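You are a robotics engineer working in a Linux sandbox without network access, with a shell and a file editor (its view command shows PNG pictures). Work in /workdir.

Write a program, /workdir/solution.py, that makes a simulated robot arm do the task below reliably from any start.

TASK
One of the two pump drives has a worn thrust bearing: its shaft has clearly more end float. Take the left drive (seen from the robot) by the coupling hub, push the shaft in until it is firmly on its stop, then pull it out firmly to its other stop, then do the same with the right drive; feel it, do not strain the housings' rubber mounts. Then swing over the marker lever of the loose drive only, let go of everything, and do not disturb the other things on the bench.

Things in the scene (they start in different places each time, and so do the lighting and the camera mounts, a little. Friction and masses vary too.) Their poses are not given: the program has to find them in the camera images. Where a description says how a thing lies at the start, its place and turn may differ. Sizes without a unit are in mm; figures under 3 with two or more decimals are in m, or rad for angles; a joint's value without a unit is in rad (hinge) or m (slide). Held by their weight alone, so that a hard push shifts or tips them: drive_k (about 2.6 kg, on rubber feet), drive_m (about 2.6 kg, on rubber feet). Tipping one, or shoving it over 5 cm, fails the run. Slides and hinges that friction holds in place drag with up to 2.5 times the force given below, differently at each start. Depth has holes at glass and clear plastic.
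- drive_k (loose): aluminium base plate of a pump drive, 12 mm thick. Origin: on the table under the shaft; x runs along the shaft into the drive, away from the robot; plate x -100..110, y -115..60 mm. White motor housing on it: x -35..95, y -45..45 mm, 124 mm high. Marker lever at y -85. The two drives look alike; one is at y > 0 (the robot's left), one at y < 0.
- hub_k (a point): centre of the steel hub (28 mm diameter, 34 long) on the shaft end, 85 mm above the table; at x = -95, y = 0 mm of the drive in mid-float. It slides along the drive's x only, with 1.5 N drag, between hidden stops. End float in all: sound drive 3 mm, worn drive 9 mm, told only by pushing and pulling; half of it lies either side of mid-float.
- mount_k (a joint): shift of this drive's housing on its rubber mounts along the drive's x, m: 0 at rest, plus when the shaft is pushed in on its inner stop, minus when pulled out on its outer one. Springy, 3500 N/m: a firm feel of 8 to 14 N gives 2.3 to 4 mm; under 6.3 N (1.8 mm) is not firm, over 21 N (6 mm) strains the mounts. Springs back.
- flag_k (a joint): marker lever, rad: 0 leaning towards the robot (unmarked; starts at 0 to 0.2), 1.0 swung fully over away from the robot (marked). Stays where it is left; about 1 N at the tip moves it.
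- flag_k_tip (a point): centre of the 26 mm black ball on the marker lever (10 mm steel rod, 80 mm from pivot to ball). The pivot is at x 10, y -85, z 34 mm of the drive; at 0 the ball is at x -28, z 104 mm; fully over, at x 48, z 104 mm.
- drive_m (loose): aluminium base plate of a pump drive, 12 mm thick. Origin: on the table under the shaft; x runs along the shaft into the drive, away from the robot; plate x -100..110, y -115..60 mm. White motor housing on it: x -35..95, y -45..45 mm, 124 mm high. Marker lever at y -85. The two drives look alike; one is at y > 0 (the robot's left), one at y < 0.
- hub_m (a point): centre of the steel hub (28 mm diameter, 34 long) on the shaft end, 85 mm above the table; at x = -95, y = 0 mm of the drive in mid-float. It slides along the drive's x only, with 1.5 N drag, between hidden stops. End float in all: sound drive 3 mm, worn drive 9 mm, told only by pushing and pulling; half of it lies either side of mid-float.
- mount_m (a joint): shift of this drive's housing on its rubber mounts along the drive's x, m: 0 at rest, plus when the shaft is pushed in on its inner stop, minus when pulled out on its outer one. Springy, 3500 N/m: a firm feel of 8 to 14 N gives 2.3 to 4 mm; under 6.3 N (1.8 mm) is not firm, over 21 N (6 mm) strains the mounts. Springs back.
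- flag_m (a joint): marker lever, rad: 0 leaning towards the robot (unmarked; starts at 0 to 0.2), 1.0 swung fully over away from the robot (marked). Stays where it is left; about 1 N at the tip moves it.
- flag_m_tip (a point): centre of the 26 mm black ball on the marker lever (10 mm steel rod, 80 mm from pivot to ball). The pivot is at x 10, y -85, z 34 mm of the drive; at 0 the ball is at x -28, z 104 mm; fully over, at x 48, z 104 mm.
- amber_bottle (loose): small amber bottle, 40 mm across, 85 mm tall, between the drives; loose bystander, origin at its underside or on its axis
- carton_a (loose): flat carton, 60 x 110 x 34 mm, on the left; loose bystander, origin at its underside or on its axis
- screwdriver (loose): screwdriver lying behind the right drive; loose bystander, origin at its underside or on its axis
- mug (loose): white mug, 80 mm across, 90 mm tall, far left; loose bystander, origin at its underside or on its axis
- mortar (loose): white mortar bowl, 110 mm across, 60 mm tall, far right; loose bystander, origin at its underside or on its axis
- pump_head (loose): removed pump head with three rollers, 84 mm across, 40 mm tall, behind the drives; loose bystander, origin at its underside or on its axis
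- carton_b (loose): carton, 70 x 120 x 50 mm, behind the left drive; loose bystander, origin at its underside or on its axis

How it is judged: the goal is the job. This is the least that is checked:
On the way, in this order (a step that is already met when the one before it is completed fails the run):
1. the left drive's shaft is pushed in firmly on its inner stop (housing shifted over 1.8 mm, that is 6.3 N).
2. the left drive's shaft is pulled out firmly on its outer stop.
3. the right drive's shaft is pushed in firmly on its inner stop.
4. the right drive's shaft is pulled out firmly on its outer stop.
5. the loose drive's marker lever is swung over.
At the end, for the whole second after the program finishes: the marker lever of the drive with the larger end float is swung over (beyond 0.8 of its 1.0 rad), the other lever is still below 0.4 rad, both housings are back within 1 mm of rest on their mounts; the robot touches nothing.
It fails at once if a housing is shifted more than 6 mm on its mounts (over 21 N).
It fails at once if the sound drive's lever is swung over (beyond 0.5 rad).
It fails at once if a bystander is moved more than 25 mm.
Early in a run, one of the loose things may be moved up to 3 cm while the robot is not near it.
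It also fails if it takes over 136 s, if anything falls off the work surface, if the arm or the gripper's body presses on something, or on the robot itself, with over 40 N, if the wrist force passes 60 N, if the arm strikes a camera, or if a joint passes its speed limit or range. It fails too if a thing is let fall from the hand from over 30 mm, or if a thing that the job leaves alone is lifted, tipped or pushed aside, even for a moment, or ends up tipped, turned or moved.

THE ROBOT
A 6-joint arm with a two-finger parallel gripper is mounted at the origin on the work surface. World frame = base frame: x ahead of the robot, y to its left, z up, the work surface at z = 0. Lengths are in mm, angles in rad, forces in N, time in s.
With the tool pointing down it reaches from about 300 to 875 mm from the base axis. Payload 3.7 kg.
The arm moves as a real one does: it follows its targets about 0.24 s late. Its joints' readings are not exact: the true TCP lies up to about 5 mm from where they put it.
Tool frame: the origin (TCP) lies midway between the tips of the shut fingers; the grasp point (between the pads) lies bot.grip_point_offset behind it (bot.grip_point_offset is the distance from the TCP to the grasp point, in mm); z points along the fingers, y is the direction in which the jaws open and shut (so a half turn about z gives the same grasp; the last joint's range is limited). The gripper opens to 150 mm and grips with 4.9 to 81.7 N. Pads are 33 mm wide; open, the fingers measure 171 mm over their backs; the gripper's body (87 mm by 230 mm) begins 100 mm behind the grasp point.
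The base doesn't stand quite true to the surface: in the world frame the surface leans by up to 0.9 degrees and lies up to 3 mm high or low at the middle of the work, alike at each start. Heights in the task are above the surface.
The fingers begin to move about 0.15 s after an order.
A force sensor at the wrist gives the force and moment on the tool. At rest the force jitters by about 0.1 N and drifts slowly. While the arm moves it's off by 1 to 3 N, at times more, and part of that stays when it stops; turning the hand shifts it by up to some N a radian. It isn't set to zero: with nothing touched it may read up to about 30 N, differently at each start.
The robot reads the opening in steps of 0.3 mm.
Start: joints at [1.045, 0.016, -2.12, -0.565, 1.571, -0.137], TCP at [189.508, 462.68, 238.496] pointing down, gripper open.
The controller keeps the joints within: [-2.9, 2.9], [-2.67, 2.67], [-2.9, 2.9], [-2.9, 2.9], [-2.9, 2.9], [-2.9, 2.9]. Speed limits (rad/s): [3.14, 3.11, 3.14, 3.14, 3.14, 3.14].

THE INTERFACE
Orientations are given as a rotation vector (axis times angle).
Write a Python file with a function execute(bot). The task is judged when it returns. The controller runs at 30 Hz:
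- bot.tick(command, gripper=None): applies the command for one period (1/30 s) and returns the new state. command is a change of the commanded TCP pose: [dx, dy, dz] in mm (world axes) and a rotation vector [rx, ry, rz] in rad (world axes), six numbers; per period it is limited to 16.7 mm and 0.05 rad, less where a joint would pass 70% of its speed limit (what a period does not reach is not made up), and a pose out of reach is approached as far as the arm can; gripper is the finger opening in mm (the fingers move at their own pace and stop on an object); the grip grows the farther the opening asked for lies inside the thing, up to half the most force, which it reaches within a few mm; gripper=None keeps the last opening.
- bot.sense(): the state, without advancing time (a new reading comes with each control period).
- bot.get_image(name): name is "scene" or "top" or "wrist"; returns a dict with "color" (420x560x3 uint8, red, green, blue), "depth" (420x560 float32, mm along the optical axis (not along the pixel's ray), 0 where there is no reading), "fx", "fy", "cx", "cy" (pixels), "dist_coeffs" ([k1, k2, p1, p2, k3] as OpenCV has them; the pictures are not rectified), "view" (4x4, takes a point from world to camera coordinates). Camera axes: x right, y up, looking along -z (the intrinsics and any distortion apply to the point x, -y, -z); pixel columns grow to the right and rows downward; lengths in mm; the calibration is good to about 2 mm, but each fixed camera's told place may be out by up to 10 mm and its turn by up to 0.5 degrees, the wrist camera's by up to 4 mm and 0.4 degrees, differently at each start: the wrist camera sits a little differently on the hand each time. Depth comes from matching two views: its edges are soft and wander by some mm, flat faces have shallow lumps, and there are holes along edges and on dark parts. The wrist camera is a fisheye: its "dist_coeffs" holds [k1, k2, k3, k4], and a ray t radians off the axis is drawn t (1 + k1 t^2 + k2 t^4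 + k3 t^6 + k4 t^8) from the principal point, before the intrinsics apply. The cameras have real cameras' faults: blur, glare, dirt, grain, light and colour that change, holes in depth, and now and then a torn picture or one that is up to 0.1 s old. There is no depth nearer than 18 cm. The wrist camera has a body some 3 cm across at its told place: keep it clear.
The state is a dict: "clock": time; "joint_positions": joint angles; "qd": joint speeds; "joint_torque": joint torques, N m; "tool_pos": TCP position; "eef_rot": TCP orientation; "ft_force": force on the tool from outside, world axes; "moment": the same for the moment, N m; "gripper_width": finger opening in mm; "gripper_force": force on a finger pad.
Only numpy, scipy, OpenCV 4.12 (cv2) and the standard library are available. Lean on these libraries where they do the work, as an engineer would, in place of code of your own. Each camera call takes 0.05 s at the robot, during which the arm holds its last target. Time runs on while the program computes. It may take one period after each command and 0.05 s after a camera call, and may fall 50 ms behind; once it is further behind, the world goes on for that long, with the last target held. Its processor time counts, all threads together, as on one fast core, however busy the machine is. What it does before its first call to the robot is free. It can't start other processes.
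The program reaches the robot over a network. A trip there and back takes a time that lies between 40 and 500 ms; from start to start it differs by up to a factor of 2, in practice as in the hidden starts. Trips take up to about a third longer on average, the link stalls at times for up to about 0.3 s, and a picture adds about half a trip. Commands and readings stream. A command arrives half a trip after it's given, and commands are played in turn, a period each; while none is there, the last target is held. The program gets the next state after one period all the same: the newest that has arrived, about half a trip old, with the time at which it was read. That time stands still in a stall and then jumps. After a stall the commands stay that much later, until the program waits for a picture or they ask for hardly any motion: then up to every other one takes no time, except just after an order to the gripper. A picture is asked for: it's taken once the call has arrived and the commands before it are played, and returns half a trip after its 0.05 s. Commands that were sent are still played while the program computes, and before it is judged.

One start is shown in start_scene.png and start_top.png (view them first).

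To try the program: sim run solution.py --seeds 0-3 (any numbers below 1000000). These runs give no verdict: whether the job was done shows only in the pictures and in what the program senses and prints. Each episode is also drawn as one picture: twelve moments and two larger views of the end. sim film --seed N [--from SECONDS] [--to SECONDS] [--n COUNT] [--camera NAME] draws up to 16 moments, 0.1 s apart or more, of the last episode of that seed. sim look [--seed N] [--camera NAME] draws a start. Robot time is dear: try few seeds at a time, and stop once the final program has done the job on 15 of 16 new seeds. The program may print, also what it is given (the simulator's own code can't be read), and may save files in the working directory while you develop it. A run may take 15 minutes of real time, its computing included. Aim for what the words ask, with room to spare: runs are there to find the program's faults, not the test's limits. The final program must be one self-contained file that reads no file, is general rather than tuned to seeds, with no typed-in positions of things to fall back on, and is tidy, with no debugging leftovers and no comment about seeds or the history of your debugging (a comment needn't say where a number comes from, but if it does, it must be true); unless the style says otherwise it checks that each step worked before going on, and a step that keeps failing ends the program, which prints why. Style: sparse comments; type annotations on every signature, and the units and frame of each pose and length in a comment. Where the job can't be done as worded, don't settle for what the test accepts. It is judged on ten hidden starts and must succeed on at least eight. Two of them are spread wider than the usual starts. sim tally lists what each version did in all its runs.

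View /workdir/start_scene.png

View /workdir/start_top.png

```bash
cd /workdir; ls -la; sim --help; sim run --help; sim look --help; sim film --help; nproc; python3 -V; python3 -c "import matplotlib; print(matplotlib.__version__)"
```

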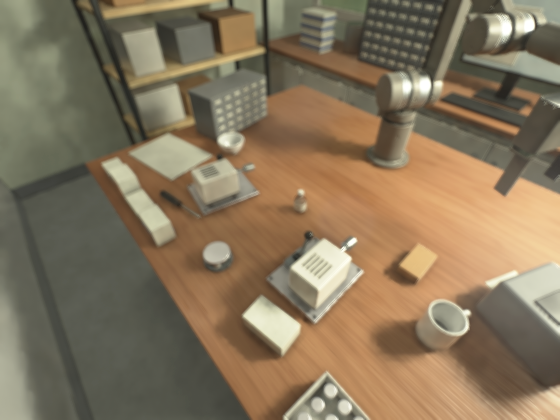

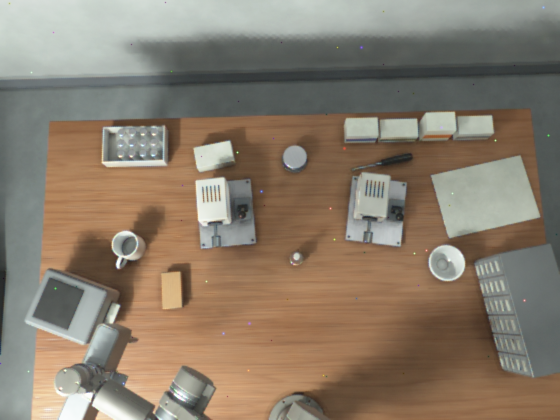

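```text
total 524
drwxr-xr-x  3 agent agent   4096 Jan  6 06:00 .
drwxr-xr-x 23 root  root    4096 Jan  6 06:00 ..
drwxr-xr-x  2 agent agent   4096 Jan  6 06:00 pics
-rw-r--r--  1 agent agent 264932 Jan  1  1970 start_scene.png
-rw-r--r--  1 agent agent 256075 Jan  1  1970 start_top.png
usage: sim [-h] {run,look,film,tally} ...

positional arguments:
  {run,look,film,tally}

options:
  -h, --help            show this help message and exit
usage: sim run [-h] [--seeds SEEDS] [--film] program

positional arguments:
  program

options:
  -h, --help     show this help message and exit
  --seeds SEEDS
  --film
usage: sim look [-h] [--seed SEED] [--camera CAMERA]

options:
  -h, --help       show this help message and exit
  --seed SEED
  --camera CAMERA
usage: sim film [-h] [--seed SEED] [--from START] [--to STOP] [--n N]
                [--camera CAMERA]

options:
  -h, --help       show this help message and exit
  --seed SEED
  --from START
  --to STOP
  --n N
  --camera CAMERA
4
Python 3.13.15
Traceback (most recent call last):
  File "<string>", line 1, in <module>
    import matplotlib; print(matplotlib.__version__)
    ^^^^^^^^^^^^^^^^^
ModuleNotFoundError: No module named 'matplotlib'
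```

```bash
cd /workdir; mkdir -p dev; cat > dev/probe.py <<'E'
import numpy as np, pickle, time
def execute(bot):
    s=bot.sense(); print(s, bot.grip_point_offset, [a for a in dir(bot) if not a.startswith('_')])
    out={'s':s}
    for n in ['top','scene','wrist']:
        im=bot.get_image(n); out[n]=im
        print(n,{k:v for k,v in im.items() if k not in('color','depth')}, bot.sense()['clock'])
    pickle.dump(out,open('/workdir/dev/p0.pkl','wb'))
E
sim run dev/probe.py --seeds 0; ls pics
```

```text
seed 0: ran (2.98 s)
  peaks (forces smoothed over 0.04 s; joint_speed as a share of its limit): {'wrist_N': 0.02, 'joint_speed': 0.0}
  printed:
    {'clock': 0.0, 'joint_positions': array([ 1.04519437,  0.01619291, -2.12046387, -0.56427827,  1.57079527,
           -0.13680301]), 'qd': array([ 3.58301611e-04, -2.77341436e-03, -1.76733561e-04,  2.96097232e-05,
           -6.66080333e-04, -1.17312023e-04]), 'joint_torque': array([ 2.18293831e-01, -2.09739913e+01,  1.67479796e+01, -4.78146282e+00,
            9.50040483e-03,  1.04791056e-02]), 'tool_pos': array([189.23956517, 462.2094556 , 237.8674446 ]), 'eef_rot': array([ 2.60815239e+00,  1.75007813e+00, -2.23209411e-03]), 'ft_force': array([  9.38140591,  18.39727456, -30.83879484]), 'moment': array([ 0.44295819, -0.55677343, -0.19677265]), 'gripper_force': 0.0, 'gripper_width': 149.86} 11.5 ['IKError', 'get_image', 'grip_point_offset', 'sense', 'tick']
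    top {'fx': 535.5583333333334, 'fy': 534.8816666666668, 'cx': 279.03333333333336, 'cy': 215.23999999999998, 'dist_coeffs': array([0., 0., 0., 0., 0.]), 'view': array([[-1.01406050e-02, -9.99948059e-01,  1.02320640e-03,
             2.23418419e+01],
           [ 9.79232726e-01, -9.72331180e-03,  2.02506114e-01,
            -6.17631462e+02],
           [-2.02485647e-01,  3.05549172e-03,  9.79280464e-01,
            -1.58113853e+03],
           [ 0.00000000e+00,  0.00000000e+00,  0.00000000e+00,
             1.00000000e+00]])} 0.375
    scene {'fx': 288.98333333333335, 'fy': 288.98333333333335, 'cx': 279.5, 'cy': 209.5, 'dist_coeffs': array([-0.0033,  0.0014,  0.    ,  0.    ,  0.    ]), 'view': array([[-7.65602396e-01,  6.43311598e-01,  1.77752831e-03,
             4.35080741e+02],
           [-4.75730032e-01, -5.68019954e-01,  6.71590849e-01,
             2.44810021e+02],
           [ 4.33051853e-01,  5.13325939e-01,  7.40920085e-01,
            -1.18633425e+03],
           [ 0.00000000e+00,  0.00000000e+00,  0.00000000e+00,
             1.00000000e+00]])} 0.9167
    wrist {'fx': 366.8875, 'fy': 366.625, 'cx': 279.5, 'cy': 209.5, 'dist_coeffs': array([-0.012,  0.   ,  0.   ,  0.   ]), 'view': array([[ 9.25044080e-01, -3.79857620e-01,  1.27988738e-03,
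            -1.29420409e+01],
           [ 3.69367504e-01,  8.98701487e-01, -2.36438753e-01,
            -4.55456205e+02],
           [ 8.86628251e-02,  2.19189017e-01,  9.71645552e-01,
            -5.68451593e+02],
           [ 0.00000000e+00,  0.00000000e+00,  0.00000000e+00,
             1.00000000e+00]])} 1.4917
1 run
```

```bash
cd /workdir; cat > dev/v.py <<'E'
import numpy as np, pickle, cv2
from scipy.spatial.transform import Rotation as R
np.set_printoptions(precision=3,suppress=True)
d=pickle.load(open('dev/p0.pkl','rb'))
s=d['s'];Rt=R.from_rotvec(s['eef_rot']).as_matrix();print(Rt)
T=np.eye(4);T[:3,:3]=Rt;T[:3,3]=s['tool_pos']
print(np.linalg.inv(T)@np.linalg.inv(d['wrist']['view']))
for n in ['top','scene']: print(np.linalg.inv(d[n]['view']))
im=d['top'];v,u=np.mgrid[:420,:560];z=im['depth']
P=np.stack([(u-im['cx'])/im['fx']*z,-(v-im['cy'])/im['fy']*z,-z,np.ones_like(z)],-1)@np.linalg.inv(im['view']).T
h=cv2.applyColorMap(np.clip((P[...,2]+20)*255/170,0,255).astype('u1'),cv2.COLORMAP_TURBO);h[z==0]=0
w=d['wrist'];wd=cv2.applyColorMap(np.clip(w['depth']/3,0,255).astype('u1'),cv2.COLORMAP_TURBO)
a=np.vstack([np.hstack([im['color'][...,::-1],h]),np.hstack([w['color'][...,::-1],wd])])
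cv2.imwrite('dev/a.png',cv2.resize(a,None,fx=1.5,fy=1.5))
E
python3 dev/v.py
```

View /workdir/dev/a.png

```text
[[ 0.379  0.925 -0.001]
 [ 0.925 -0.379 -0.001]
 [-0.002 -0.    -1.   ]]
[[  -0.001    0.972    0.235   77.163]
 [   1.       0.001   -0.001   12.913]
 [  -0.001    0.235   -0.972 -206.919]
 [   0.       0.       0.       1.   ]]
[[  -0.01     0.979   -0.202  284.874]
 [  -1.      -0.01     0.003   21.166]
 [   0.001    0.203    0.979 1673.429]
 [   0.       0.       0.       1.   ]]
[[ -0.766  -0.476   0.433 963.307]
 [  0.643  -0.568   0.513 468.141]
 [  0.002   0.672   0.741 713.793]
 [  0.      0.      0.      1.   ]]
```

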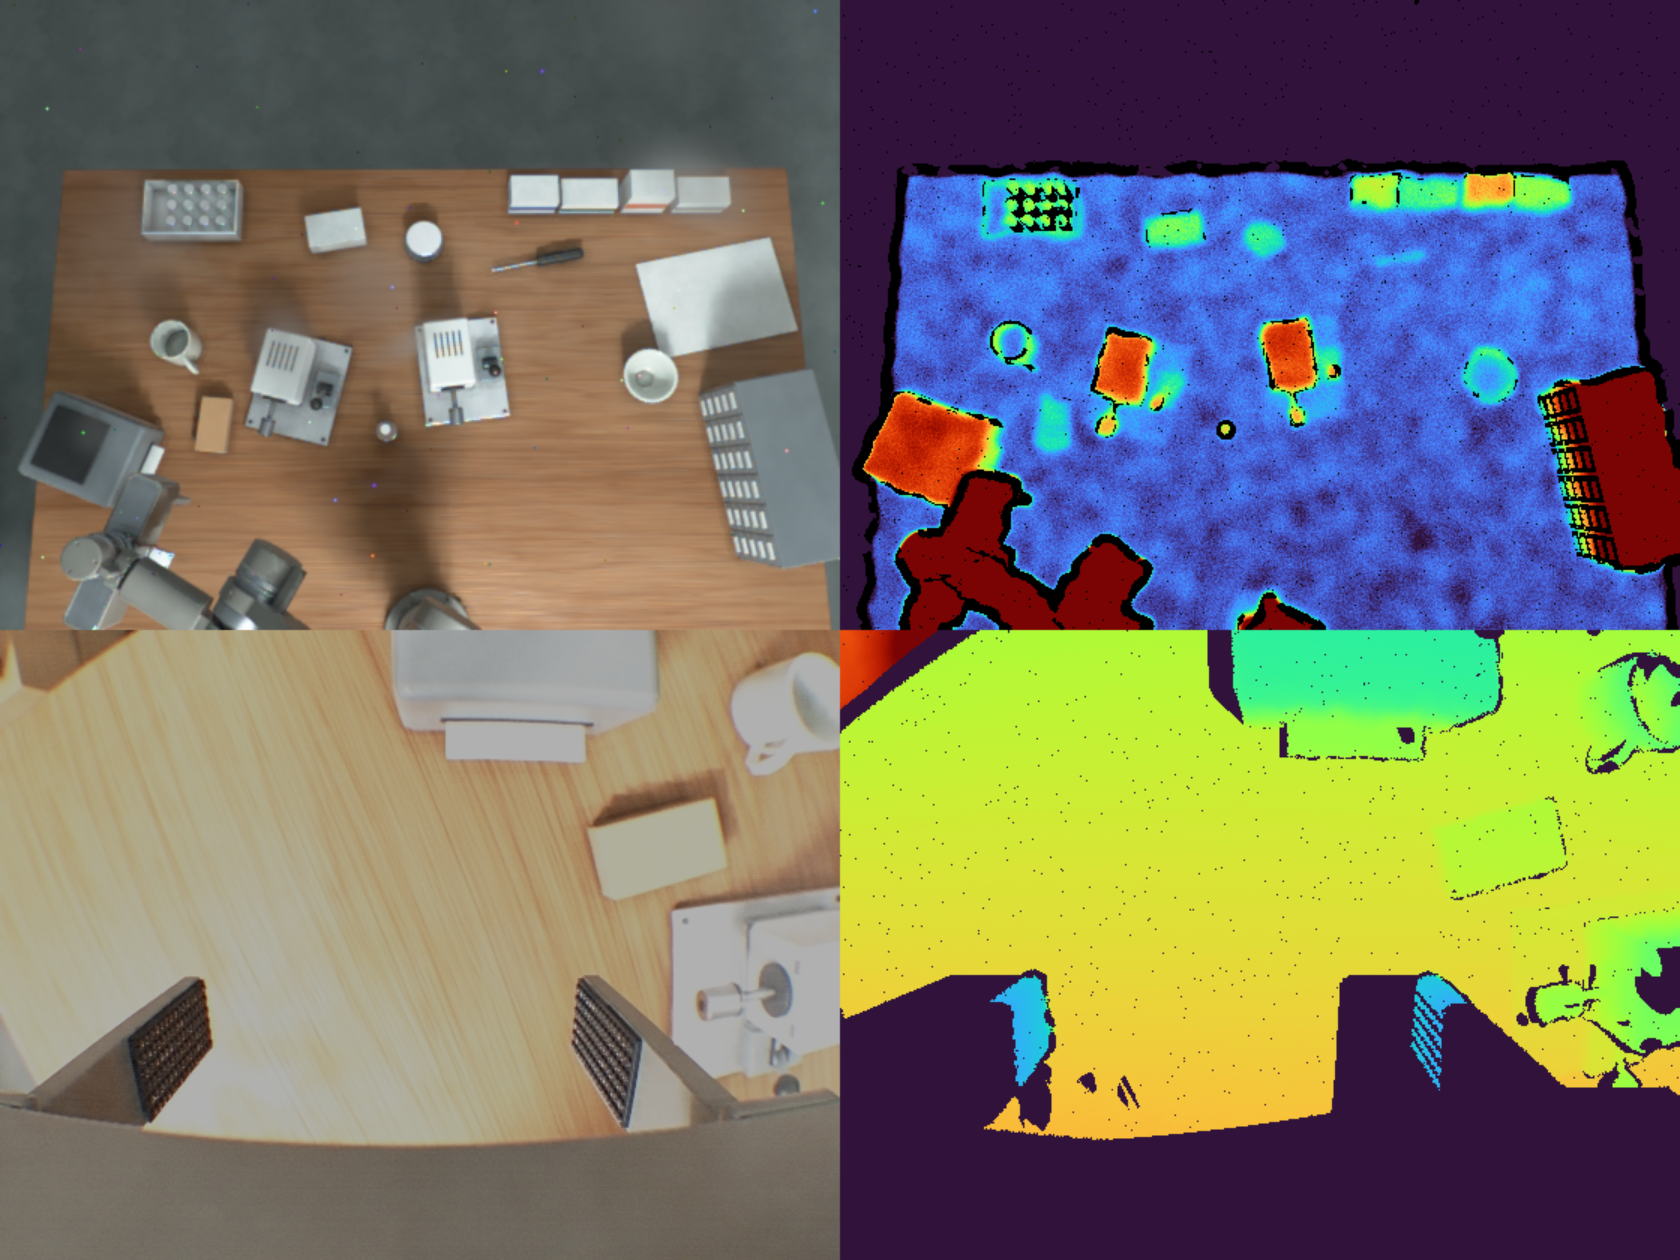

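```bash
cd /workdir; cat > dev/probe.py <<'E'
import numpy as np, pickle, time, cv2
from scipy.spatial.transform import Rotation as R
def cloud(im):
    v,u=np.mgrid[:420,:560];z=im['depth']
    P=np.stack([(u-im['cx'])/im['fx']*z,-(v-im['cy'])/im['fy']*z,-z,np.ones_like(z)],-1)@np.linalg.inv(im['view']).T
    return P[...,:3]
def find(im):
    P=cloud(im);m=((P[...,2]>105)&(P[...,2]<150)&(im['depth']>0)).astype('u1')
    m=cv2.morphologyEx(cv2.morphologyEx(m,cv2.MORPH_CLOSE,np.ones((3,3))),cv2.MORPH_OPEN,np.ones((7,7)))
    n,l=cv2.connectedComponents(m);o=[]
    for i in range(1,n):
        p=P[(l==i)&(im['depth']>0)][:,:2].astype('f4');c,(a,b),t=cv2.minAreaRect(p)
        if a<b:a,b,t=b,a,t+90
        t=(t+90)%180-90;print(c,a,b,t)
        if abs(a-130)<20 and abs(b-90)<20 and abs(t)<50:o.append((np.array(c),np.radians(t)))
    return sorted(o,key=lambda x:-x[0][1])
def execute(bot):
    s=bot.sense();cur=[s['tool_pos'].copy(),R.from_rotvec(s['eef_rot'])];log=[]
    def go(p,yaw,T,g=None):
        r=R.from_euler('z',yaw)*R.from_euler('x',np.pi);dp=p-cur[0];dr=(r*cur[1].inv()).as_rotvec()
        t=np.linspace(0,1,int(T*30)+1);w=np.diff(10*t**3-15*t**4+6*t**5)
        for k in w: log.append(bot.tick(np.r_[dp*k,dr*k],g))
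        cur[:]=[p,r]
        for k in range(35):log.append(bot.tick(np.zeros(6)))
        print(log[-1]['clock'],log[-1]['tool_pos']-p,(R.from_rotvec(log[-1]['eef_rot'])*r.inv()).as_rotvec(),log[-1]['ft_force'],log[-1]['joint_positions'].round(2))
    out={'top':bot.get_image('top'),'w':[]}
    D=find(out['top']);out['D']=D
    for c,y in D:
        e=np.array([np.cos(y),np.sin(y)])
        go(np.r_[c-e*80,220],y,2.5,80);out['w'].append(bot.get_image('wrist'))
        go(np.r_[c-e*125,160],y,1.2);out['w'].append(bot.get_image('wrist'))
        go(np.r_[c-e*125,220],y,.7)
    go(np.r_[c-e*125,220],y,.7,0);out['w'].append(bot.get_image('wrist'));out['scene']=bot.get_image('scene');out['log']=log
    pickle.dump(out,open('/workdir/dev/q%d.pkl'%int(D[0][0][0]*10),'wb'))
E
sim run dev/probe.py --seeds 0-2; ls dev pics
```

```text
seed 0: ran (22.92 s)
  peaks (forces smoothed over 0.04 s; joint_speed as a share of its limit): {'wrist_N': 0.79, 'joint_speed': 0.22}
  printed:
    (544.5423583984375, -40.6573486328125) 126.93624114990234 86.66226959228516 4.888943195343018
    (524.6324462890625, 287.5069274902344) 119.86995697021484 86.16116333007812 -5.3002166748046875
    (365.66021728515625, 655.3425903320312) 213.0935821533203 170.5105438232422 72.3677749633789
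    (436.6962890625, -560.4404907226562) 20.258182525634766 8.122028350830078 6.3406548500061035
    4.0583 [0.22951115 0.50107475 0.63473857] [-3.42926751e-04 -1.54125230e-03  9.45119290e-05] [  9.85787323  17.79521464 -30.85655017] [ 0.46  0.12 -2.07 -0.62  1.57  0.55]
    7.025 [0.33729383 0.47421086 0.69995863] [-3.14529508e-04 -1.68209815e-03 -3.33311972e-05] [ 10.13195456  17.79122342 -30.88296186] [ 0.51  0.17 -2.26 -0.86  1.57  0.6 ]
    9.4 [0.20817546 0.42552544 0.40610427] [-5.60028446e-04 -1.24166390e-03  3.67959109e-06] [ 10.07894145  17.57897147 -30.86084031] [ 0.51  0.04 -2.16 -0.63  1.57  0.6 ]
    13.075 [0.25431919 0.53536965 0.62821054] [-6.69704933e-05 -1.57253675e-03  1.05623406e-04] [ 10.2195197   17.96663677 -31.01398147] [-0.25 -0.03 -2.24 -0.63  1.57 -0.33]
    16.0167 [0.34338662 0.47611231 0.70507844] [-7.96443410e-05 -1.74503213e-03  3.22097310e-05] [ 10.07234065  17.88143289 -30.87358711] [-0.28 -0.   -2.46 -0.89  1.57 -0.37]
    18.5083 [0.20375364 0.50227906 0.44697777] [ 6.01306655e-05 -1.27100143e-03  4.32683430e-06] [ 10.06587151  17.86802393 -30.80890839] [-0.28 -0.15 -2.34 -0.62  1.57 -0.37]
    20.3833 [0.27263416 0.48297002 0.62985925] [-3.21171973e-05 -1.59522481e-03  3.08597672e-06] [ 10.15594213  17.83850188 -30.84359624] [-0.28 -0.15 -2.34 -0.62  1.57 -0.37]
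seed 1: ran (23.26 s)
  peaks (forces smoothed over 0.04 s; joint_speed as a share of its limit): {'wrist_N': 0.76, 'joint_speed': 0.23}
  printed:
    (606.2506103515625, 185.1095428466797) 125.8027114868164 87.18904876708984 2.01570725440979
    (473.33636474609375, -237.09573364257812) 124.13705444335938 87.16545867919922 -3.5585174560546875
    (347.0138854980469, 666.0999755859375) 209.5601348876953 165.88168334960938 66.48081970214844
    4.0583 [0.21791591 0.53679594 0.65039373] [-0.0001346  -0.00161122  0.00015146] [  2.34038269 -16.92399     -8.05786393] [ 0.21  0.17 -2.01 -0.61  1.57  0.18]
    7.0583 [0.34549902 0.46085939 0.70704381] [-1.82841065e-04 -1.73513477e-03 -1.11191656e-05] [  2.362862   -17.11381861  -7.92437705] [ 0.23  0.2  -2.22 -0.85  1.57  0.19]
    9.5417 [0.19405587 0.43531163 0.38389146] [-3.04651318e-04 -1.20093951e-03  2.45037562e-06] [  2.33356288 -17.18744165  -8.07211656] [ 0.23  0.08 -2.12 -0.63  1.57  0.19]
    13.1833 [0.2963247  0.56353675 0.63295654] [-0.0002845  -0.00157917  0.00015606] [  2.19180755 -17.02444657  -7.81535582] [-0.68 -0.06 -2.26 -0.63  1.57 -0.62]
    16.1583 [0.32661539 0.43395792 0.70896935] [-4.60320543e-04 -1.64147993e-03  5.79624715e-05] [  2.13223496 -17.26292119  -8.04620229] [-0.75 -0.02 -2.48 -0.89  1.57 -0.68]
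    18.6667 [0.21270316 0.5397995  0.3888144 ] [ 1.87053988e-05 -1.26549543e-03  4.44251094e-06] [  2.20673191 -17.44923404  -8.07619641] [-0.75 -0.17 -2.35 -0.61  1.57 -0.68]
    20.5333 [0.27843688 0.47877362 0.62963594] [-2.77024545e-04 -1.58581395e-03  3.06089295e-06] [  2.17956352 -17.50408495  -8.05416134] [-0.75 -0.17 -2.35 -0.61  1.57 -0.68]
seed 2: ran (22.72 s)
  peaks (forces smoothed over 0.04 s; joint_speed as a share of its limit): {'wrist_N': 0.74, 'joint_speed': 0.3}
  printed:
    (907.9398803710938, -463.1007385253906) 82.93721771240234 52.286861419677734 86.32210540771484
    (562.435791015625, 279.9693908691406) 138.76910400390625 83.98873901367188 -10.36669921875
    (501.3125305175781, -265.3717041015625) 128.143310546875 93.7704086303711 -12.220718383789062
    (367.6352844238281, 659.8970947265625) 216.10113525390625 172.4579620361328 70.93831634521484
    (231.5472412109375, -599.9644775390625) 23.469982147216797 7.570733547210693 3.2260043621063232
    4.0333 [0.24324248 0.49399843 0.63813018] [-4.70905635e-04 -1.51890986e-03  6.65206383e-05] [ -0.95498674  -7.03346807 -26.28183719] [ 0.43  0.19 -1.98 -0.6   1.57  0.61]
    6.95 [0.32635406 0.47081532 0.68949039] [-4.50542794e-04 -1.61901050e-03 -3.09141538e-05] [ -0.76621838  -7.09746063 -26.55870746] [ 0.48  0.23 -2.17 -0.83  1.57  0.66]
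    9.35 [0.21894255 0.43757033 0.45453284] [-6.34472217e-04 -1.26147621e-03  2.31970694e-06] [ -0.72283695  -6.96871276 -26.55630289] [ 0.48  0.12 -2.07 -0.62  1.57  0.66]
    12.9917 [0.28494022 0.59914514 0.63889253] [-0.00053784 -0.00150202  0.00019215] [ -0.90835442  -7.11290995 -26.30849698] [-0.67  0.02 -2.18 -0.63  1.57 -0.46]
    15.9167 [0.3288855  0.45464554 0.68978756] [-5.91126548e-04 -1.61487369e-03  3.49855124e-05] [ -1.06761858  -6.74539303 -26.1310074 ] [-0.71  0.05 -2.4  -0.88  1.57 -0.5 ]
    18.3583 [0.20831223 0.53908689 0.36697797] [-2.07544813e-04 -1.17121140e-03  5.59343952e-06] [ -0.92661095  -7.01394245 -26.21939129] [-0.71 -0.08 -2.28 -0.63  1.57 -0.5 ]
    20.2333 [0.27759996 0.47752739 0.6293116 ] [-5.09646148e-04 -1.51730980e-03  2.16338603e-06] [ -0.83315217  -6.70685164 -26.38669795] [-0.71 -0.08 -2.28 -0.63  1.57 -0.5 ]
seed 0 drawn, picture: /workdir/pics/film_4_0.png
seed 1 drawn, picture: /workdir/pics/film_4_1.png
seed 2 drawn, picture: /workdir/pics/film_4_2.png
3 run
dev:
a.png
p0.pkl
probe.py
q5246.pkl
q5624.pkl
q6062.pkl
v.py

pics:
film_4_0.png
film_4_1.png
film_4_2.png
```

```bash
cd /workdir; cat > dev/v.py <<'E'
import numpy as np, pickle, cv2,sys
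def cloud(im):
    v,u=np.mgrid[:420,:560];z=im['depth']
    x=(u-im['cx'])/im['fx'];y=(v-im['cy'])/im['fy'];r=np.hypot(x,y);t=r.copy()
    for _ in range(4):t=r/(1+im['dist_coeffs'][0]*t*t)
    s=np.tan(t)/r
    P=np.stack([x*s*z,-y*s*z,-z,np.ones_like(z)],-1)@np.linalg.inv(im['view']).T
    return P[...,:3]
rows=[]
for f in ['5246','5624']:
  d=pickle.load(open(f'dev/q{f}.pkl','rb'))
  ws=[d['w'][i] for i in ((0,1,4) if f=='5246' else (0,2,3))]
  rows.append(np.hstack([w['color'][...,::-1] for w in ws]))
  r=[]
  for w in ws:
    h=cv2.applyColorMap(np.clip((cloud(w)[...,2]+20)*255/170,0,255).astype('u1'),cv2.COLORMAP_TURBO);h[w['depth']==0]=0;r.append(h)
  rows.append(np.hstack(r))
cv2.imwrite('dev/a.png',np.vstack(rows))
E
python3 dev/v.py
```

View /workdir/dev/a.png

View /workdir/pics/film_4_2.png

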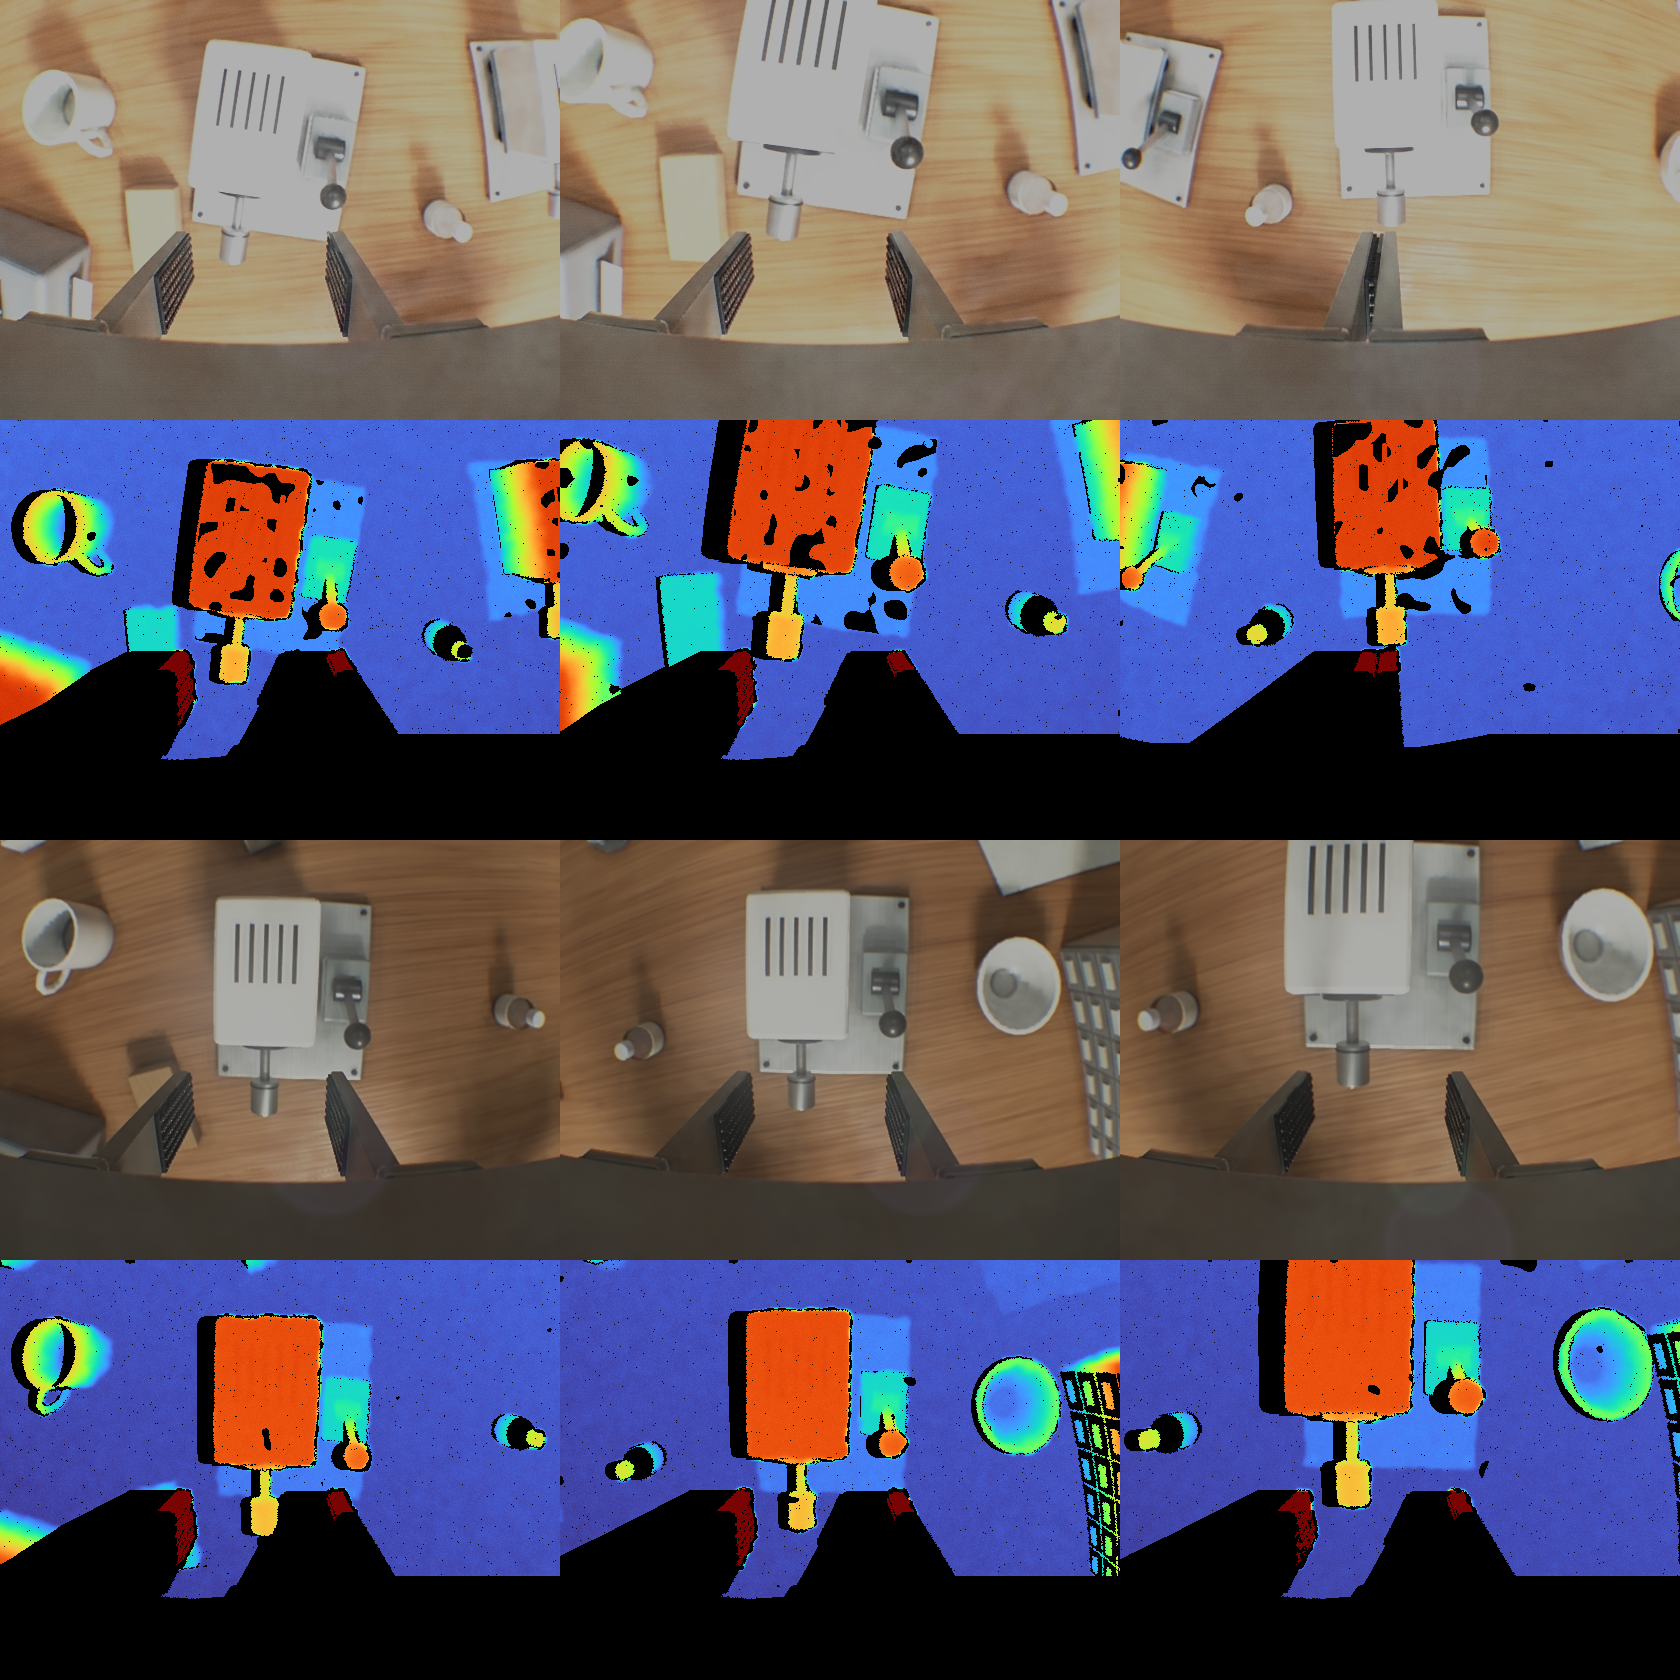

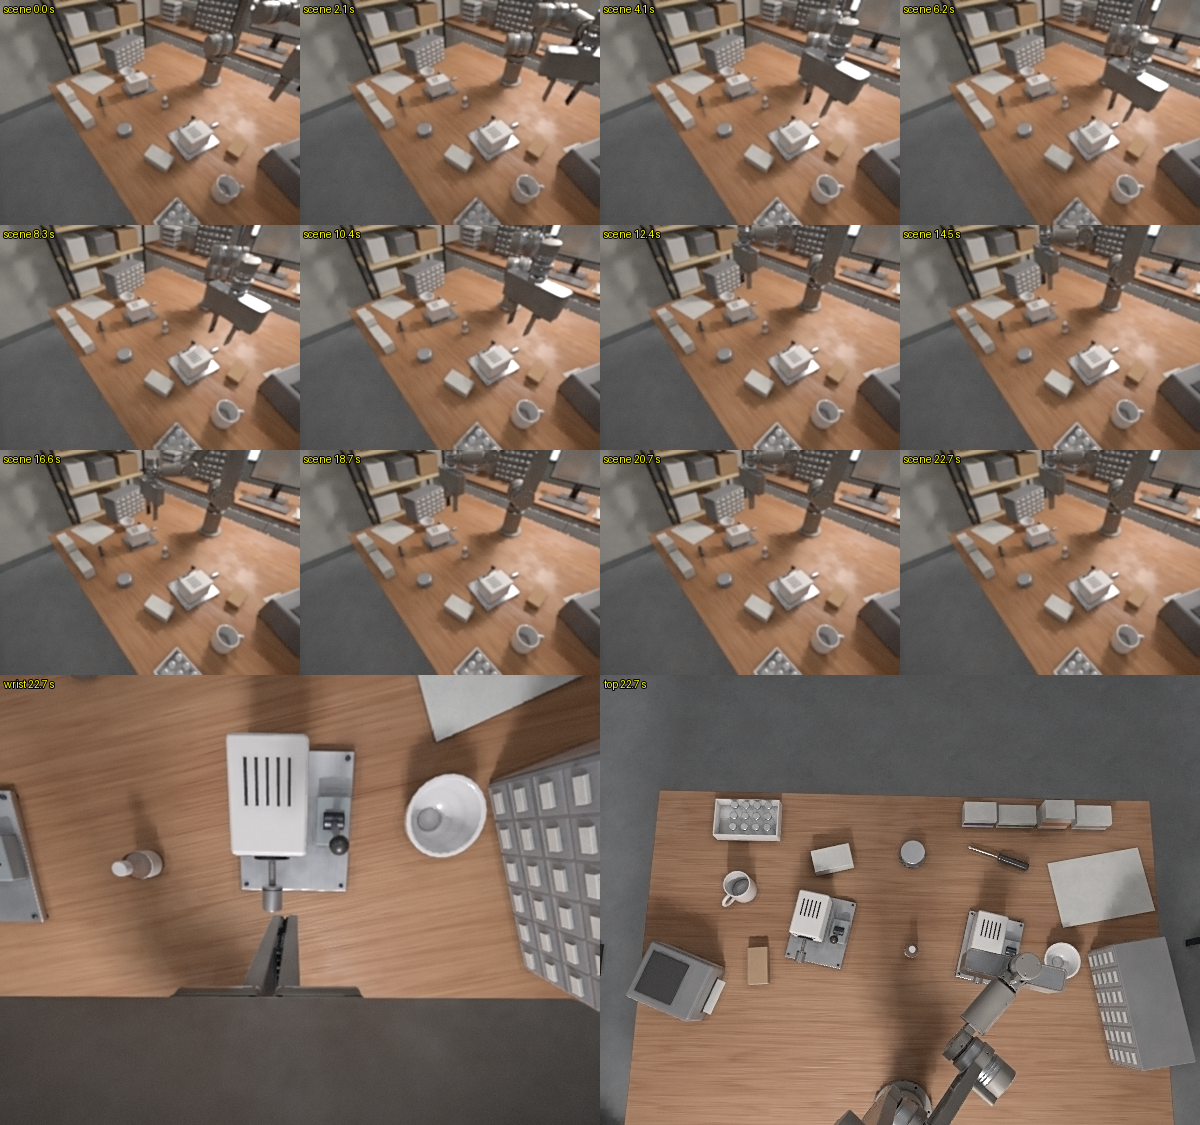

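```bash
cd /workdir; cat > dev/v2.py <<'E'
import numpy as np, pickle, cv2,sys
from scipy.spatial.transform import Rotation as R
np.set_printoptions(precision=2,suppress=True,linewidth=150)
exec(open('dev/v.py').read().split('rows=[]')[0])
sys.path.insert(0,'dev');import probe
rows=[]
for f in ['5246','6062','5624']:
  d=pickle.load(open(f'dev/q{f}.pkl','rb'));L=d['log']
  P=probe.cloud(d['top']);m=(P[...,1]<-450)&(P[...,2]>140)&(P[...,0]<750)&(d['top']['depth']>0);print('cab',np.percentile(P[m],[1,50,99],axis=0))
  ck=np.array([s['clock'] for s in L]);print(np.diff(ck)[:60])
  pos=np.array([s['tool_pos'] for s in L]);print(pos[95:110].std(0), pos[70:110:3]-pos[109])
  print([s['gripper_width'] for s in L[:60:3]])
  r=[]
  for w,i in zip(d['w'],[109,180,345,416,-1]):
    s=L[i];Rt=R.from_rotvec(s['eef_rot']).as_matrix()
    print('cam',(np.linalg.inv(w['view'])[:3,3]-s['tool_pos'])@Rt,s['gripper_width'])
    Q=((cloud(w)-s['tool_pos'])@Rt)[w['depth']>0];Q=Q[Q[:,2]<15]
    for sg in(1,-1):
      q=Q[(Q[:,1]*sg>0)]
      if len(q):print('   ',len(q),np.percentile(q,[3,50,97],axis=0).T.ravel())
    im=np.full((300,330,3),255,'u1')
    for q in Q:
      cv2.circle(im,(int(165+q[1]*3),int(90+q[2]*3)),1,(0,0,255));cv2.circle(im,(int(165+q[1]*3),int(220-q[0]*3)),1,(255,0,0))
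    cv2.line(im,(45,0),(45,300),0);cv2.line(im,(285,0),(285,300),0);cv2.line(im,(0,90),(330,90),0);cv2.line(im,(0,170),(330,170),0)
    r.append(im)
  rows.append(np.hstack(r))
cv2.imwrite('dev/a.png',np.vstack(rows))
E
python3 dev/v2.py
```

View /workdir/dev/a.png

```text
cab [[ 153.24 -735.83  147.44]
 [ 319.8  -655.81  196.24]
 [ 480.92 -567.82  206.72]]
[0.03 0.03 0.04 0.03 0.05 0.03 0.03 0.03 0.03 0.06 0.03 0.03 0.03 0.03 0.01 0.03 0.03 0.02 0.03 0.03 0.08 0.03 0.03 0.03 0.04 0.03 0.02 0.03 0.03
 0.03 0.03 0.03 0.05 0.03 0.02 0.03 0.03 0.07 0.03 0.   0.02 0.03 0.03 0.03 0.03 0.06 0.03 0.05 0.03 0.03 0.03 0.02 0.01 0.03 0.03 0.06 0.03 0.04
 0.03 0.02]
[0.14 0.1  0.02] [[-47.45  30.63   3.7 ]
 [-33.66  21.42   2.71]
 [-22.34  13.86   1.88]
 [-14.15   8.71   1.27]
 [-10.42   6.44   0.95]
 [ -4.9    3.04   0.39]
 [ -2.2    1.37   0.15]
 [ -1.46   0.92   0.1 ]
 [ -0.59   0.41   0.07]
 [ -0.32   0.24   0.06]
 [ -0.2    0.16   0.05]
 [ -0.08   0.07   0.02]
 [ -0.04   0.03   0.01]
 [  0.     0.     0.  ]]
[149.86, 149.86, 149.86, 149.86, 149.86, 148.68, 137.765, 111.805, 95.875, 82.89500000000001, 80.53500000000001, 79.94500000000001, 79.94500000000001, 79.94500000000001, 79.94500000000001, 79.94500000000001, 79.94500000000001, 79.94500000000001, 79.94500000000001, 79.94500000000001]
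cam [  77.24   12.95 -206.8 ] 79.94500000000001
    360 [ 11.    14.34  15.44  40.2   44.39  51.62 -35.06 -21.23   1.41]
    968 [-15.62   6.9   15.42 -47.91 -39.9  -38.41 -38.51 -25.35   3.16]
cam [  77.17   12.92 -206.74] 79.94500000000001
    365 [ 11.14  14.53  15.42  40.28  44.45  50.95 -34.99 -22.01  -1.84]
    1050 [-17.9    6.38  15.8  -48.3  -39.74 -38.58 -38.22 -24.44   3.08]
cam [  77.2    12.99 -206.8 ] 79.94500000000001
    375 [ 11.51  14.8   15.83  40.34  44.28  50.85 -35.04 -22.49   3.39]
    983 [-16.51   6.92  15.7  -48.09 -39.65 -38.42 -38.06 -25.18   1.56]
cam [  77.15   12.92 -206.71] 79.94500000000001
    375 [ 10.85  14.44  15.6   40.22  44.57  52.06 -34.71 -22.34   1.59]
    1020 [-16.57   7.01  15.51 -48.18 -39.69 -38.34 -38.59 -25.65   2.85]
cam [  77.2    12.92 -206.8 ] 0.5900000000000001
    356 [ 11.46  14.93  15.71   0.39   6.28  10.89 -35.15 -21.29   0.75]
    348 [ 12.36  14.69  15.46  -9.36  -4.55  -0.22 -34.6  -22.49   1.12]
cab [[ 147.48 -717.53  147.76]
 [ 313.04 -639.79  188.48]
 [ 472.53 -557.35  199.07]]
[0.02 0.03 0.03 0.06 0.03 0.02 0.   0.03 0.03 0.05 0.03 0.03 0.03 0.03 0.07 0.03 0.02 0.   0.01 0.03 0.03 0.11 0.02 0.03 0.03 0.05 0.03 0.02 0.
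 0.03 0.03 0.08 0.03 0.03 0.03 0.02 0.02 0.03 0.03 0.06 0.03 0.03 0.03 0.03 0.04 0.03 0.03 0.02 0.03 0.03 0.04 0.03 0.03 0.02 0.03 0.03 0.07 0.03
 0.03 0.03]
[0.17 0.18 0.04] [[-59.52  49.59   3.74]
 [-43.12  35.59   2.82]
 [-36.    29.55   2.45]
 [-25.66  21.16   1.97]
 [-11.37   9.86   1.15]
 [ -6.14   5.38   0.56]
 [ -2.86   2.57   0.25]
 [ -1.57   1.46   0.16]
 [ -0.71   0.73   0.13]
 [ -0.37   0.42   0.11]
 [ -0.19   0.23   0.08]
 [ -0.09   0.12   0.04]
 [ -0.03   0.04   0.01]
 [  0.     0.     0.  ]]
[149.86, 149.86, 149.86, 149.86, 149.86, 149.86, 146.025, 135.11, 107.38000000000001, 87.025, 82.305, 80.24000000000001, 79.94500000000001, 79.94500000000001, 79.94500000000001, 79.94500000000001, 79.94500000000001, 79.94500000000001, 79.94500000000001, 79.94500000000001]
cam [  77.25   12.99 -206.78] 79.94500000000001
    359 [  9.27  14.88  15.85  36.82  41.52  50.15 -33.89 -20.1    4.73]
    984 [-14.39   5.03  15.46 -52.29 -43.97 -42.67 -37.7  -23.29   1.55]
cam [  77.16   12.91 -206.73] 79.94500000000001
    351 [  9.59  14.97  15.99  36.88  41.64  49.6  -33.73 -19.12   7.07]
    914 [-19.45   6.45  15.48 -52.58 -44.25 -42.8  -36.6  -23.02   3.85]
cam [  77.18   13.03 -206.8 ] 79.94500000000001
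    354 [  9.51  15.04  15.91  36.85  41.86  50.14 -33.94 -20.09   2.88]
    845 [-16.51   8.59  15.62 -52.57 -44.24 -42.69 -37.62 -22.73   3.16]
cam [  77.16   12.92 -206.72] 79.94500000000001
    362 [  9.18  14.78  15.77  36.74  41.26  49.55 -34.09 -20.21   4.56]
    953 [-16.74   6.22  15.47 -52.51 -44.2  -43.11 -36.51 -22.82   2.29]
cam [  77.2    12.92 -206.8 ] 0.5900000000000001
    259 [ 10.77  16.22  17.     0.37   3.87   7.3  -34.93 -23.7    5.04]
    423 [ 12.5   15.27  15.94 -13.06  -7.04  -0.42 -34.56 -22.97  -0.73]
cab [[ 162.75 -747.5   146.42]
 [ 323.87 -654.03  203.52]
 [ 488.18 -569.49  218.  ]]
[0.03 0.03 0.03 0.03 0.05 0.03 0.03 0.03 0.03 0.03 0.03 0.03 0.03 0.03 0.03 0.03 0.03 0.03 0.01 0.02 0.03 0.08 0.03 0.03 0.03 0.03 0.03 0.03 0.03
 0.02 0.02 0.03 0.06 0.03 0.03 0.03 0.04 0.03 0.03 0.   0.03 0.03 0.07 0.03 0.03 0.03 0.05 0.03 0.03 0.03 0.03 0.03 0.03 0.03 0.03 0.03 0.03 0.03
 0.03 0.03]
[0.11 0.09 0.04] [[-48.22  27.11   3.36]
 [-32.28  17.86   2.41]
 [-21.26  11.56   1.83]
 [-11.59   6.47   1.37]
 [ -7.01   4.01   0.92]
 [ -3.4    1.97   0.42]
 [ -1.58   0.96   0.21]
 [ -0.82   0.55   0.15]
 [ -0.47   0.35   0.12]
 [ -0.27   0.23   0.09]
 [ -0.16   0.15   0.06]
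 [ -0.06   0.06   0.03]
 [ -0.03   0.02   0.01]
 [  0.     0.     0.  ]]
[149.86, 149.86, 149.86, 149.86, 149.86, 145.14000000000001, 129.505, 119.18, 92.92500000000001, 81.715, 80.24000000000001, 79.94500000000001, 79.94500000000001, 79.94500000000001, 79.94500000000001, 79.94500000000001, 79.94500000000001, 79.94500000000001, 79.94500000000001, 79.94500000000001]
cam [  77.22   12.93 -206.8 ] 79.94500000000001
    401 [ 10.13  13.15  14.12  40.37  44.73  51.61 -35.06 -18.81   3.22]
    1082 [-16.     6.37  14.87 -48.5  -40.48 -39.15 -36.36 -22.65   3.9 ]
cam [  77.17   12.91 -206.75] 79.94500000000001
    345 [ 10.29  13.18  14.22  40.41  44.73  50.62 -34.73 -18.05   4.05]
    1087 [-16.86   6.46  14.88 -48.54 -40.51 -38.99 -36.47 -22.71   1.15]
cam [  77.21   13.08 -206.79] 79.94500000000001
    396 [  9.72  13.29  14.46  40.36  44.7   52.17 -35.22 -20.39   4.28]
    1101 [-18.09   6.67  15.13 -48.35 -40.3  -38.98 -36.74 -22.84   3.24]
cam [  77.16   12.92 -206.73] 79.94500000000001
    385 [ 10.05  13.09  14.19  40.37  44.72  51.74 -34.29 -18.11   0.7 ]
    944 [-14.62   7.99  14.93 -48.63 -40.54 -38.86 -36.39 -22.21   3.79]
cam [  77.2    12.91 -206.81] 0.5900000000000001
    353 [ 11.21  14.31  15.19   0.43   5.94  10.03 -33.86 -21.42  -0.03]
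    397 [ 11.93  13.96  15.22  -9.72  -4.8   -0.26 -33.79 -20.54  -3.6 ]
```

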